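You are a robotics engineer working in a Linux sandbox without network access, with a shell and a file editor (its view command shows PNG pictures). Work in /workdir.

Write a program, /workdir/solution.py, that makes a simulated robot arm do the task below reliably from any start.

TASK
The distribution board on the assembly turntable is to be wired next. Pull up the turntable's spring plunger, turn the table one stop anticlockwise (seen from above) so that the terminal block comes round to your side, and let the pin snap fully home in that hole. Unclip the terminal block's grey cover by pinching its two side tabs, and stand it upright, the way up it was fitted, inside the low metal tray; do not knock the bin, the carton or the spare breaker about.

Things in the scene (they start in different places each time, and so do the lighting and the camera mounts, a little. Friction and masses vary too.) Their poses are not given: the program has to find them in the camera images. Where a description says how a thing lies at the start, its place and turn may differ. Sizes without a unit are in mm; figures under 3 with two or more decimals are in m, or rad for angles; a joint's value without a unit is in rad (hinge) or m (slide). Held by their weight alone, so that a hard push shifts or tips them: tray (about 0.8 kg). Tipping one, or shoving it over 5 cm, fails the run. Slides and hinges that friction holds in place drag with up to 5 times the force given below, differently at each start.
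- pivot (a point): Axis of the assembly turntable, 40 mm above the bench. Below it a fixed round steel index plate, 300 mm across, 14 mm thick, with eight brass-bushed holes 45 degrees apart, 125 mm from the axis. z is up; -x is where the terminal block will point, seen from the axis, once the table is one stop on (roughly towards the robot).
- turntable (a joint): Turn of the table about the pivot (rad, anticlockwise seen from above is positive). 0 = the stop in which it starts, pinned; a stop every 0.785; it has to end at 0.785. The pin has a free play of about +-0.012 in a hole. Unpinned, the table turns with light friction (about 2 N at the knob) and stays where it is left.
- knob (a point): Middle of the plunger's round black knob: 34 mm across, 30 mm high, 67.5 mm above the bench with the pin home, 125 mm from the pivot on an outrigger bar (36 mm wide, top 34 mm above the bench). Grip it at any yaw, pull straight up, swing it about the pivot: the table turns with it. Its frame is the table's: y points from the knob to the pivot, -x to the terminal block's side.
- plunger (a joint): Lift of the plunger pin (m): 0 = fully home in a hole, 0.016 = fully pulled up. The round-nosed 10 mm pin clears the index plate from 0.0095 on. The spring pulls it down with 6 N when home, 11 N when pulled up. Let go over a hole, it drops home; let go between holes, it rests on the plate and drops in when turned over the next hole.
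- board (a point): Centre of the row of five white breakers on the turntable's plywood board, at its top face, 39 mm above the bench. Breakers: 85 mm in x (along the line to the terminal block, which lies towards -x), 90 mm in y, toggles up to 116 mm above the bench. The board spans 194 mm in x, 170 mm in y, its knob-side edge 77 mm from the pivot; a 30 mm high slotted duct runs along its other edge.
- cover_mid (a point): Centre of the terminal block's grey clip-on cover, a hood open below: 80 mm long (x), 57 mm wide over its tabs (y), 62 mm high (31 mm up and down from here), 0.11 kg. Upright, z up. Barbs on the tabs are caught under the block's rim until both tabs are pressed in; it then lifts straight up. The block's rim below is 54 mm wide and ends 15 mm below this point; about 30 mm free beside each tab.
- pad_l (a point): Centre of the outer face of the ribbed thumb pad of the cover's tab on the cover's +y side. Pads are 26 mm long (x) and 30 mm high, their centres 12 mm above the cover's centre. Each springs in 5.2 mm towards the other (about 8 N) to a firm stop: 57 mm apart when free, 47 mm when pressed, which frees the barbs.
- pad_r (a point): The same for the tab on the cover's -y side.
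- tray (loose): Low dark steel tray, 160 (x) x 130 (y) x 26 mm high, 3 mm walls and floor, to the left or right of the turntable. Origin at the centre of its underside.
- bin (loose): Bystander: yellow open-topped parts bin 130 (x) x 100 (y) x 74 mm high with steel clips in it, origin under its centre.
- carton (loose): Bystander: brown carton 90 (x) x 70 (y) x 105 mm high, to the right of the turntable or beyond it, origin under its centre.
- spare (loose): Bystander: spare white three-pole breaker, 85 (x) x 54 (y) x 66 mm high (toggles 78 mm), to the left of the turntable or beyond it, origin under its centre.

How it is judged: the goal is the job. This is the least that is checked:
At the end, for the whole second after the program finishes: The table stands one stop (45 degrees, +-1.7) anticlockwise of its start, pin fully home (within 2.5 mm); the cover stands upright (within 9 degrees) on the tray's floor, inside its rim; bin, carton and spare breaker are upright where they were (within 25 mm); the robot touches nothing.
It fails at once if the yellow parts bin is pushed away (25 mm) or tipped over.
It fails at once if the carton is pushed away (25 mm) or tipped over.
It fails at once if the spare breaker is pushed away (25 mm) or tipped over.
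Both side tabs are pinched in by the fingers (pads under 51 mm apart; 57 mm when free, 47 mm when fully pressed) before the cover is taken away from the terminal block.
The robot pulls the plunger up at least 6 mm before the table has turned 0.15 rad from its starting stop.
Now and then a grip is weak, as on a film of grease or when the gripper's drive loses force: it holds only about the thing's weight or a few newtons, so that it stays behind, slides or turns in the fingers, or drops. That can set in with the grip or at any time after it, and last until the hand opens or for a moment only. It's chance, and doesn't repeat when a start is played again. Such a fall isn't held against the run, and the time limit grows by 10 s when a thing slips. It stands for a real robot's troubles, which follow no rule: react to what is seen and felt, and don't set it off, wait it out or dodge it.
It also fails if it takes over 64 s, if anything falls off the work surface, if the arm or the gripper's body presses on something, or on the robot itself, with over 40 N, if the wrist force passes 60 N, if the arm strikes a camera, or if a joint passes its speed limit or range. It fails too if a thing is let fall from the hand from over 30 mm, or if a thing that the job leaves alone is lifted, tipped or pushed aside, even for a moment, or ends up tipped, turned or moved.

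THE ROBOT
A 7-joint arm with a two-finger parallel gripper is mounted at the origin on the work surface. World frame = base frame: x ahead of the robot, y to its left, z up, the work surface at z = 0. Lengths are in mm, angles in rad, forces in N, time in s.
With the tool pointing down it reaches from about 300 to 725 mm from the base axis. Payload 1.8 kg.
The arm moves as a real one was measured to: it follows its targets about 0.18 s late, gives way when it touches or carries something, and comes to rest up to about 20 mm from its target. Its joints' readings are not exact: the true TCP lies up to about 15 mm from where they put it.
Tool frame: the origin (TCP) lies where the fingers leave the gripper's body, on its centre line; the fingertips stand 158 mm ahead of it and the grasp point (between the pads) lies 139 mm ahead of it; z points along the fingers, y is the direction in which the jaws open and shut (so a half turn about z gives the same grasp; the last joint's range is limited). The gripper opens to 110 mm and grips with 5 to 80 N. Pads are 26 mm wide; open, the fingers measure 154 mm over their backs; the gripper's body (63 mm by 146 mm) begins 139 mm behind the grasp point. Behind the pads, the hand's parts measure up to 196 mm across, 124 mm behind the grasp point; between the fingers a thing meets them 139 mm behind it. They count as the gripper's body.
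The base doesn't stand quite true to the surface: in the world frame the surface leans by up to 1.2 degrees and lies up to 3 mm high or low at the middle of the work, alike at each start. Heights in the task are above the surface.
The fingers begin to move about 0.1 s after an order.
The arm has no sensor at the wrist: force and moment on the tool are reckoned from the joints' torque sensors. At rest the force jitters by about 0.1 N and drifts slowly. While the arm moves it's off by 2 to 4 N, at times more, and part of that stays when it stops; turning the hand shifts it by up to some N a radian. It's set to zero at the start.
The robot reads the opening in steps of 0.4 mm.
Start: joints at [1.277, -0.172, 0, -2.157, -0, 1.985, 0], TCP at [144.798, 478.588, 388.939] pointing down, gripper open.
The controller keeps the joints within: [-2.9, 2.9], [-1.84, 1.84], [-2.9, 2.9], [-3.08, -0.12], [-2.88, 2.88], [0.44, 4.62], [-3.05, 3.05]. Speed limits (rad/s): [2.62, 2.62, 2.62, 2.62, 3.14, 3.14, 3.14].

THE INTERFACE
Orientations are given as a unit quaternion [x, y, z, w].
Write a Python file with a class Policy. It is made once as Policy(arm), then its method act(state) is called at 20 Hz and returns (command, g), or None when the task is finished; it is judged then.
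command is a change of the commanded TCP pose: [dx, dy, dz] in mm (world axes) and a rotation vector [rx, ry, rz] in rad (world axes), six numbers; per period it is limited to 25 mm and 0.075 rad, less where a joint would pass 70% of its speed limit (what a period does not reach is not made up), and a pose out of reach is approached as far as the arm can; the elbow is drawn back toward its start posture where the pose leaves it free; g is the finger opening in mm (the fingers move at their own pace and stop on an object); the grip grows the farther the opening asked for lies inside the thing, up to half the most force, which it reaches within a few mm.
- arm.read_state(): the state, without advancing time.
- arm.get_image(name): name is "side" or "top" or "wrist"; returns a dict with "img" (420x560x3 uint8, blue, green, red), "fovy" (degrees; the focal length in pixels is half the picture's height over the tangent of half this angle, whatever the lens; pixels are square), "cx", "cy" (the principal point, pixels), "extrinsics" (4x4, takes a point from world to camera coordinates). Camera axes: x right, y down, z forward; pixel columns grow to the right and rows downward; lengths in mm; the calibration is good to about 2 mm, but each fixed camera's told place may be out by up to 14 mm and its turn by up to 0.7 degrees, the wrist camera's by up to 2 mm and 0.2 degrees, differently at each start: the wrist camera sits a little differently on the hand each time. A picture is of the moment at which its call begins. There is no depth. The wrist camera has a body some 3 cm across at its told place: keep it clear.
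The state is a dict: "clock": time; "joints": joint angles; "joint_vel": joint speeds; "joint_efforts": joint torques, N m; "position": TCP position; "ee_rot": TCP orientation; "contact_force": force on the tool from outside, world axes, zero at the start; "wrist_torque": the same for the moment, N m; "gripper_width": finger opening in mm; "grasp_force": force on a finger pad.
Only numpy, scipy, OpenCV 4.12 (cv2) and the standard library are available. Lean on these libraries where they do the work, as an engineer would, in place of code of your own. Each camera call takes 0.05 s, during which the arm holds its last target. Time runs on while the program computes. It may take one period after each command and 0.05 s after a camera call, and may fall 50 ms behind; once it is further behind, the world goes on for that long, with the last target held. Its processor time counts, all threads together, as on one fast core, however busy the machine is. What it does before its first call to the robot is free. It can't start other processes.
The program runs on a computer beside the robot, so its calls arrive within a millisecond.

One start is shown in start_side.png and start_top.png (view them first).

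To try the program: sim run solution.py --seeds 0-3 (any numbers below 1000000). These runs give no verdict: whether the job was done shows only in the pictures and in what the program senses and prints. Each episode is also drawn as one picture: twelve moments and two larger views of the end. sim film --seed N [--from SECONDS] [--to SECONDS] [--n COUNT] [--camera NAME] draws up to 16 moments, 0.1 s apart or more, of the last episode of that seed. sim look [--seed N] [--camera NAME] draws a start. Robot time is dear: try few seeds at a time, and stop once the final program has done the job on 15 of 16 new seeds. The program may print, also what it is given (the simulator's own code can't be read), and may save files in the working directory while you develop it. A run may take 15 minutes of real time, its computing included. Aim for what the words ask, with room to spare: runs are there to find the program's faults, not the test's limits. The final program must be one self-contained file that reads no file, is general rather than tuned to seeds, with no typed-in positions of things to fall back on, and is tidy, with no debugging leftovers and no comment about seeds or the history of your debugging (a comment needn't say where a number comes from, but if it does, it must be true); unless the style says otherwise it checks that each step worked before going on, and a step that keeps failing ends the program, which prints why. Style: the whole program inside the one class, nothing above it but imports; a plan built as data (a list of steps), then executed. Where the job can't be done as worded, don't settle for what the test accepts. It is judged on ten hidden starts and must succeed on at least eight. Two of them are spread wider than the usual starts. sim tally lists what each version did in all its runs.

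View /workdir/start_side.png

View /workdir/start_top.png

```bash
cd /workdir; ls -la; sim --help; nproc; python3 -c "import cv2,scipy,numpy;print(cv2.__version__,scipy.__version__,numpy.__version__)"
```

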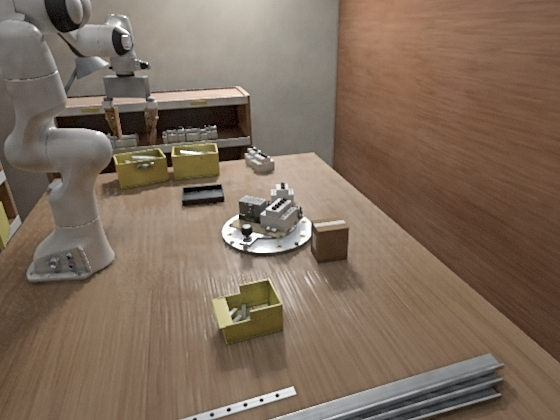

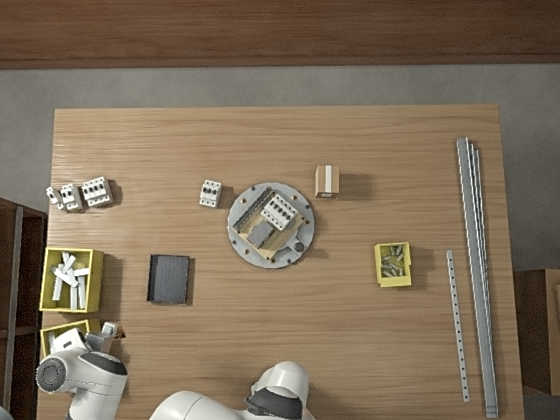

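```text
total 656
drwxr-xr-x  3 agent agent   4096 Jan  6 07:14 .
drwxr-xr-x 23 root  root    4096 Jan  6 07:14 ..
drwxr-xr-x  2 agent agent   4096 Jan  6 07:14 pics
-rw-r--r--  1 agent agent 317486 Jan  1  1970 start_side.png
-rw-r--r--  1 agent agent 339154 Jan  1  1970 start_top.png
usage: sim [-h] {run,look,film,tally} ...

positional arguments:
  {run,look,film,tally}

options:
  -h, --help            show this help message and exit
4
4.12.0 1.16.1 2.3.5
```

```bash
cd /workdir; for c in run look film tally; do sim $c --help; done; ls pics; sim look --seed 1; sim look --seed 2 --camera top; sim look --seed 2 --camera wrist; ls pics
```

```text
usage: sim run [-h] [--seeds SEEDS] [--film] program

positional arguments:
  program

options:
  -h, --help     show this help message and exit
  --seeds SEEDS
  --film
usage: sim look [-h] [--seed SEED] [--camera CAMERA]

options:
  -h, --help       show this help message and exit
  --seed SEED
  --camera CAMERA
usage: sim film [-h] [--seed SEED] [--from START] [--to STOP] [--n N]
                [--camera CAMERA]

options:
  -h, --help       show this help message and exit
  --seed SEED
  --from START
  --to STOP
  --n N
  --camera CAMERA
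usage: sim tally [-h] [program]

positional arguments:
  program

options:
  -h, --help  show this help message and exit
picture: /workdir/pics/look_1.png
picture: /workdir/pics/look_2.png
picture: /workdir/pics/look_3.png
look_1.png
look_2.png
look_3.png
```

View /workdir/pics/look_1.png

View /workdir/pics/look_2.png

View /workdir/pics/look_3.png

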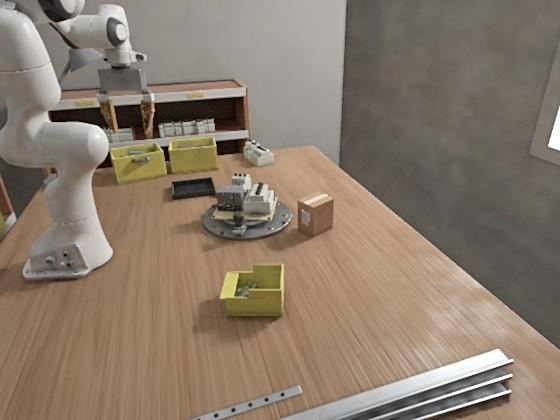

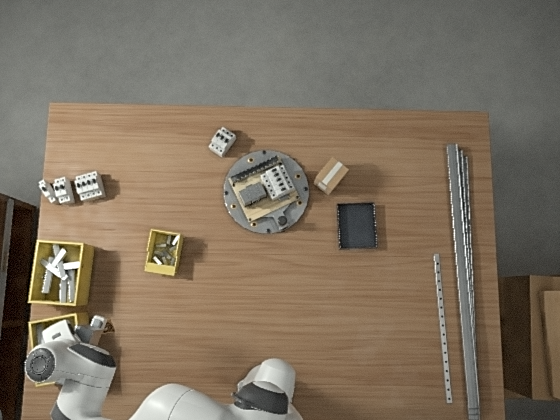

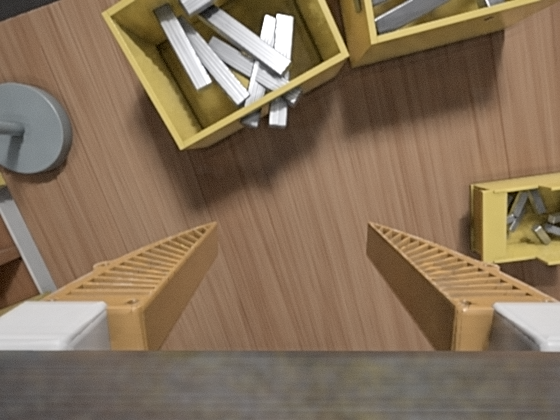

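```bash
cd /workdir; mkdir -p data; cat > probe.py <<'E'
import numpy as np, cv2, pickle, time
from scipy.spatial.transform import Rotation as R
class Policy:
    def __init__(s, arm):
        s.arm=arm; s.g=s.run(); s.rec=[]; s.log=[]
    def snap(s,n):
        st=s.arm.read_state(); im=s.arm.get_image(n); s.rec.append((n,st,im)); return im
    def go(s,p,rot,g=110,v=15):
        while True:
            d=np.array(p)-s.p; r=(rot*s.r.inv()).as_rotvec()
            n=max(np.linalg.norm(d)/v,np.linalg.norm(r)/0.05,1)
            d/=n; r/=n; s.p=s.p+d; s.r=R.from_rotvec(r)*s.r
            yield np.r_[d,r],g
            if n==1: break
        for i in range(20): yield np.zeros(6),g
        st=s.arm.read_state(); print(p,st['position'],(R.from_quat(st['ee_rot'])*rot.inv()).as_rotvec(),st['contact_force'],np.round(st['joints'],2))
    def run(s):
        st=s.arm.read_state(); print(st)
        s.p=np.array(st['position'],float); s.r=R.from_quat(st['ee_rot'])
        np.set_printoptions(precision=3,suppress=True)
        for n in ('top','side','wrist'):
            im=s.snap(n); print(n,im['fovy'],im['cx'],im['cy']); T=np.linalg.inv(im['extrinsics']); print(T)
        H=np.eye(4); H[:3,:3]=s.r.as_matrix(); H[:3,3]=s.p
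        print(np.linalg.inv(H)@T, H)
        D=lambda a:R.from_euler('z',a)*R.from_euler('x',np.pi)
        for p,a in (([400,200,400],0.5),([480,0,400],0),([480,0,320],0),([480,-80,320],0)):
            yield from s.go(p,D(a)); s.snap('wrist'); s.snap('top'); s.snap('side')
        yield from s.go([480,-80,320],D(0),g=40); s.snap('wrist')
        yield from s.go([480,-80,320],D(0),g=0); s.snap('wrist')
        pickle.dump((s.rec,s.log),open('data/probe.pkl','wb'))
    def act(s,st):
        r=next(s.g,None); s.log.append((st,s.p.copy())); return r
E
time sim run probe.py --seeds 2
```

```text
seed 2: ran (10.9 s)
  peaks (forces smoothed over 0.04 s; joint_speed as a share of its limit): {'wrist_N': 3.06, 'joint_speed': 0.24}
  printed:
    {'clock': 0.0, 'joints': array([ 1.27700452e+00, -1.62402945e-01, -2.36261408e-05, -2.15646241e+00,
            5.23859067e-07,  1.98545773e+00,  8.67436765e-07]), 'joint_vel': array([ 1.29259839e-03,  3.32634385e-04,  7.73220562e-04, -2.30065307e-03,
            6.88211846e-04, -8.05239268e-05,  3.15857458e-04]), 'joint_efforts': array([  0.24831861, -28.60447123,   0.1039489 ,  25.91465756,
             0.77102481,   2.83208546,  -0.05043971]), 'position': array([144.99937154, 479.22164263, 384.4278179 ]), 'ee_rot': array([ 0.80298914,  0.59597814, -0.00345485,  0.00256152]), 'contact_force': array([0., 0., 0.]), 'wrist_torque': array([ 0.00164622,  0.00858845, -0.00467759]), 'grasp_force': 0.0, 'gripper_width': 110.376}
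    top 44.69287403192156 274.36183549553226 209.38384815688258
    [[   0.013   -0.985    0.174  295.865]
     [  -1.      -0.017   -0.019   17.979]
     [   0.022   -0.174   -0.985 1780.019]
     [   0.       0.       0.       1.   ]]
    side 56.80097745548065 282.1090931635482 205.91522762848564
    [[    0.961    -0.104     0.255   294.414]
     [   -0.274    -0.447     0.852 -1042.643]
     [    0.025    -0.889    -0.458   632.304]
     [    0.        0.        0.        1.   ]]
    wrist 67.96263717045895 284.62729346113974 208.19680738867183
    [[  0.957  -0.284  -0.061 160.286]
     [ -0.291  -0.935  -0.205 545.862]
     [  0.001   0.214  -0.977 446.531]
     [  0.      0.      0.      1.   ]]
    [[ -0.001  -0.979  -0.205  67.675]
     [  1.     -0.001   0.001  -4.668]
     [ -0.001  -0.205   0.979 -62.688]
     [  0.      0.      0.      1.   ]] [[  0.29    0.957  -0.002 144.999]
     [  0.957  -0.29   -0.008 479.222]
     [ -0.009  -0.     -1.    384.428]
     [  0.      0.      0.      1.   ]]
    [400, 200, 400] [399.208 197.51  396.585] [-0.001 -0.014  0.011] [-1.766 -1.27   0.44 ] [ 0.72 -0.36 -0.23 -2.32 -0.1   1.97  0.03]
    [480, 0, 400] [478.376  -1.95  397.316] [-0.01  -0.01   0.013] [-0.968 -1.907  2.093] [ 0.29 -0.26 -0.27 -2.22 -0.08  1.97  0.05]
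    [480, 0, 320] [480.608  -0.9   315.049] [-0.018  0.014 -0.009] [-3.13  -1.852  1.222] [ 0.19 -0.16 -0.18 -2.33 -0.05  2.16  0.05]
    [480, -80, 320] [476.486 -80.62  318.45 ] [-0.011  0.009 -0.001] [-2.719 -1.671  0.543] [ 0.03 -0.16 -0.19 -2.32 -0.05  2.16 -0.13]
    [480, -80, 320] [476.56  -80.104 319.121] [-0.011  0.008 -0.007] [-2.408 -1.496  0.088] [-0.03 -0.16 -0.13 -2.32 -0.04  2.16 -0.13]
    [480, -80, 320] [476.561 -79.999 319.267] [-0.012  0.008 -0.009] [-2.304 -2.068 -0.071] [-0.07 -0.16 -0.09 -2.32 -0.03  2.16 -0.13]
seed 2 drawn, picture: /workdir/pics/film_1_2.png
1 run

real	0m13.208s
user	0m0.025s
sys	0m0.006s
```

```bash
cd /workdir; cat > v.py <<'E'
import pickle,cv2,numpy as np
rec,log=pickle.load(open('data/probe.pkl','rb'))
w=[r[2]['img'] for r in rec if r[0]=='wrist'][1:]
cv2.imwrite('a.png',np.vstack([np.hstack(w[:3]),np.hstack(w[3:6])]))
cv2.imwrite('b.png',cv2.resize(w[2],None,fx=2.5,fy=2.5,interpolation=cv2.INTER_CUBIC))
from scipy.spatial.transform import Rotation as R
np.set_printoptions(precision=3,suppress=True)
for n,st,im in rec:
    if n=='wrist':
        H=np.eye(4); H[:3,:3]=R.from_quat(st['ee_rot']).as_matrix(); H[:3,3]=st['position']
        print((np.linalg.inv(H)@np.linalg.inv(im['extrinsics']))[:3].ravel(), st['gripper_width'])
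for st,p in log[:90:2]: print(round(st['clock'],2),p,st['position']-p,st['contact_force'])
E
python3 v.py
```

View /workdir/a.png

View /workdir/b.png

```text
[ -0.001  -0.979  -0.205  67.676   1.     -0.001   0.001  -4.676  -0.001
  -0.205   0.979 -62.688] 110.376
[ -0.001  -0.979  -0.205  67.677   1.     -0.001   0.001  -4.673  -0.001
  -0.205   0.979 -62.688] 109.99800000000002
[ -0.001  -0.979  -0.205  67.676   1.     -0.001   0.001  -4.675  -0.001
  -0.205   0.979 -62.69 ] 109.99800000000002
[ -0.001  -0.979  -0.205  67.676   1.     -0.001   0.001  -4.674  -0.001
  -0.205   0.979 -62.687] 109.99800000000002
[ -0.001  -0.979  -0.205  67.677   1.     -0.001   0.001  -4.671  -0.001
  -0.205   0.979 -62.69 ] 109.99800000000002
[ -0.001  -0.979  -0.205  67.677   1.     -0.001   0.001  -4.672  -0.001
  -0.205   0.979 -62.687] 40.068
[ -0.001  -0.979  -0.205  67.676   1.     -0.001   0.001  -4.667  -0.001
  -0.205   0.979 -62.688] 0.378
0.0 [155.106 468.155 385.045] [-10.107  11.067  -0.617] [0. 0. 0.]
0.25 [175.32  446.021 386.279] [-30.163  33.148  -1.857] [-0.685 -0.07  -0.069]
0.35 [195.533 423.888 387.514] [-44.875  52.403  -3.812] [-2.108  0.963 -0.306]
0.45 [215.747 401.755 388.748] [-48.193  63.187  -6.447] [-2.239  2.002  0.299]
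0.55 [235.96  379.621 389.983] [-43.42   66.022  -7.819] [-1.251  0.399 -0.496]
0.65 [256.174 357.488 391.217] [-37.359  64.503  -7.47 ] [-0.267  0.23  -0.723]
0.75 [276.387 335.354 392.451] [-33.951  61.855  -6.237] [ 1.104 -1.471 -0.972]
0.85 [296.601 313.221 393.686] [-33.566  59.562  -5.025] [-1.461 -0.065  0.354]
0.95 [316.814 291.087 394.92 ] [-34.771  57.933  -4.238] [-0.931 -0.127  1.341]
1.05 [337.028 268.954 396.154] [-36.082  56.804  -3.899] [ 0.009 -1.571  0.474]
1.15 [357.241 246.82  397.389] [-36.918  55.829  -3.89 ] [-1.021 -1.556 -0.024]
1.25 [377.455 224.687 398.623] [-37.459  54.797  -4.194] [ 0.354 -0.095  0.559]
1.35 [397.668 202.553 399.858] [-39.133  52.981  -5.877] [-0.478 -0.977  0.027]
1.45 [400. 200. 400.] [-24.56   31.03   -6.478] [-0.449 -2.164 -0.615]
1.55 [400. 200. 400.] [-9.35   8.427 -5.12 ] [ 0.203 -4.423 -0.447]
1.65 [400. 200. 400.] [-0.858 -4.309 -3.425] [-0.739 -4.182  0.085]
1.75 [400. 200. 400.] [ 1.022 -6.534 -2.724] [-2.371 -2.755 -1.13 ]
1.85 [400. 200. 400.] [ 0.051 -4.267 -2.851] [-2.001 -2.323 -1.971]
1.95 [400. 200. 400.] [-1.092 -1.84  -3.201] [-1.25  -1.008 -0.983]
2.05 [400. 200. 400.] [-1.5   -0.91  -3.532] [-0.651 -1.818 -0.686]
2.15 [400. 200. 400.] [-1.313 -1.231 -3.711] [-1.303 -1.774 -0.438]
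2.25 [400. 200. 400.] [-0.954 -1.965 -3.689] [-2.352 -1.207  0.275]
2.35 [400. 200. 400.] [-0.775 -2.416 -3.56 ] [-2.098 -1.181  0.667]
2.45 [405.571 186.073 400.   ] [-6.363 11.437 -3.415] [-1.766 -1.27   0.44 ]
2.7 [416.713 158.219 400.   ] [-17.581  39.33   -3.38 ] [-2.054 -0.275  0.486]
2.8 [427.854 130.364 400.   ] [-25.338  60.216  -3.46 ] [-1.912  1.257  0.202]
2.9 [438.996 102.51  400.   ] [-27.582  68.215  -3.682] [-1.67   1.612 -1.193]
3.0 [450.138  74.656 400.   ] [-27.114  67.123  -3.842] [-1.761 -1.709  1.13 ]
3.1 [461.279  46.801 400.   ] [-26.787  63.365  -3.523] [-0.405 -2.029 -0.22 ]
3.2 [472.421  18.947 400.   ] [-27.58   60.769  -2.912] [-1.913 -2.09  -0.214]
3.3 [480.   0. 400.] [-25.533  51.243  -2.286] [-1.945 -2.124  1.032]
3.4 [480.   0. 400.] [-16.022  24.004  -1.8  ] [-0.201 -1.499 -0.449]
3.5 [480.   0. 400.] [-8.089  2.161 -1.87 ] [-1.093 -6.309  0.632]
3.6 [480.   0. 400.] [-3.68  -6.941 -2.756] [-0.352 -3.622  1.803]
3.7 [480.   0. 400.] [-1.806 -6.843 -3.786] [-1.269 -2.575  0.915]
3.8 [480.   0. 400.] [-1.339 -3.59  -4.237] [-2.148 -1.735  1.857]
3.9 [480.   0. 400.] [-1.348 -1.147 -4.053] [-1.99  -1.502  1.63 ]
4.0 [480.   0. 400.] [-1.419 -0.563 -3.592] [-1.766 -1.64   1.55 ]
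4.1 [480.   0. 400.] [-1.493 -1.073 -3.208] [-0.856 -2.222  1.556]
4.2 [480.   0. 400.] [-1.558 -1.696 -2.899] [-2.129 -2.089  2.209]
4.3 [480.   0. 400.] [-1.608 -1.955 -2.722] [-1.304 -2.081  2.078]
4.55 [480.   0. 370.] [-1.643 -1.623 27.229] [-0.487 -1.327  2.828]
4.65 [480.   0. 340.] [-1.577 -1.581 55.829] [-0.802 -2.144  4.189]
4.75 [480.   0. 320.] [-0.252 -1.508 64.637] [-1.506 -1.076  2.355]
4.85 [480.   0. 320.] [ 1.254 -1.257 40.187] [-1.027 -2.152  1.203]
```

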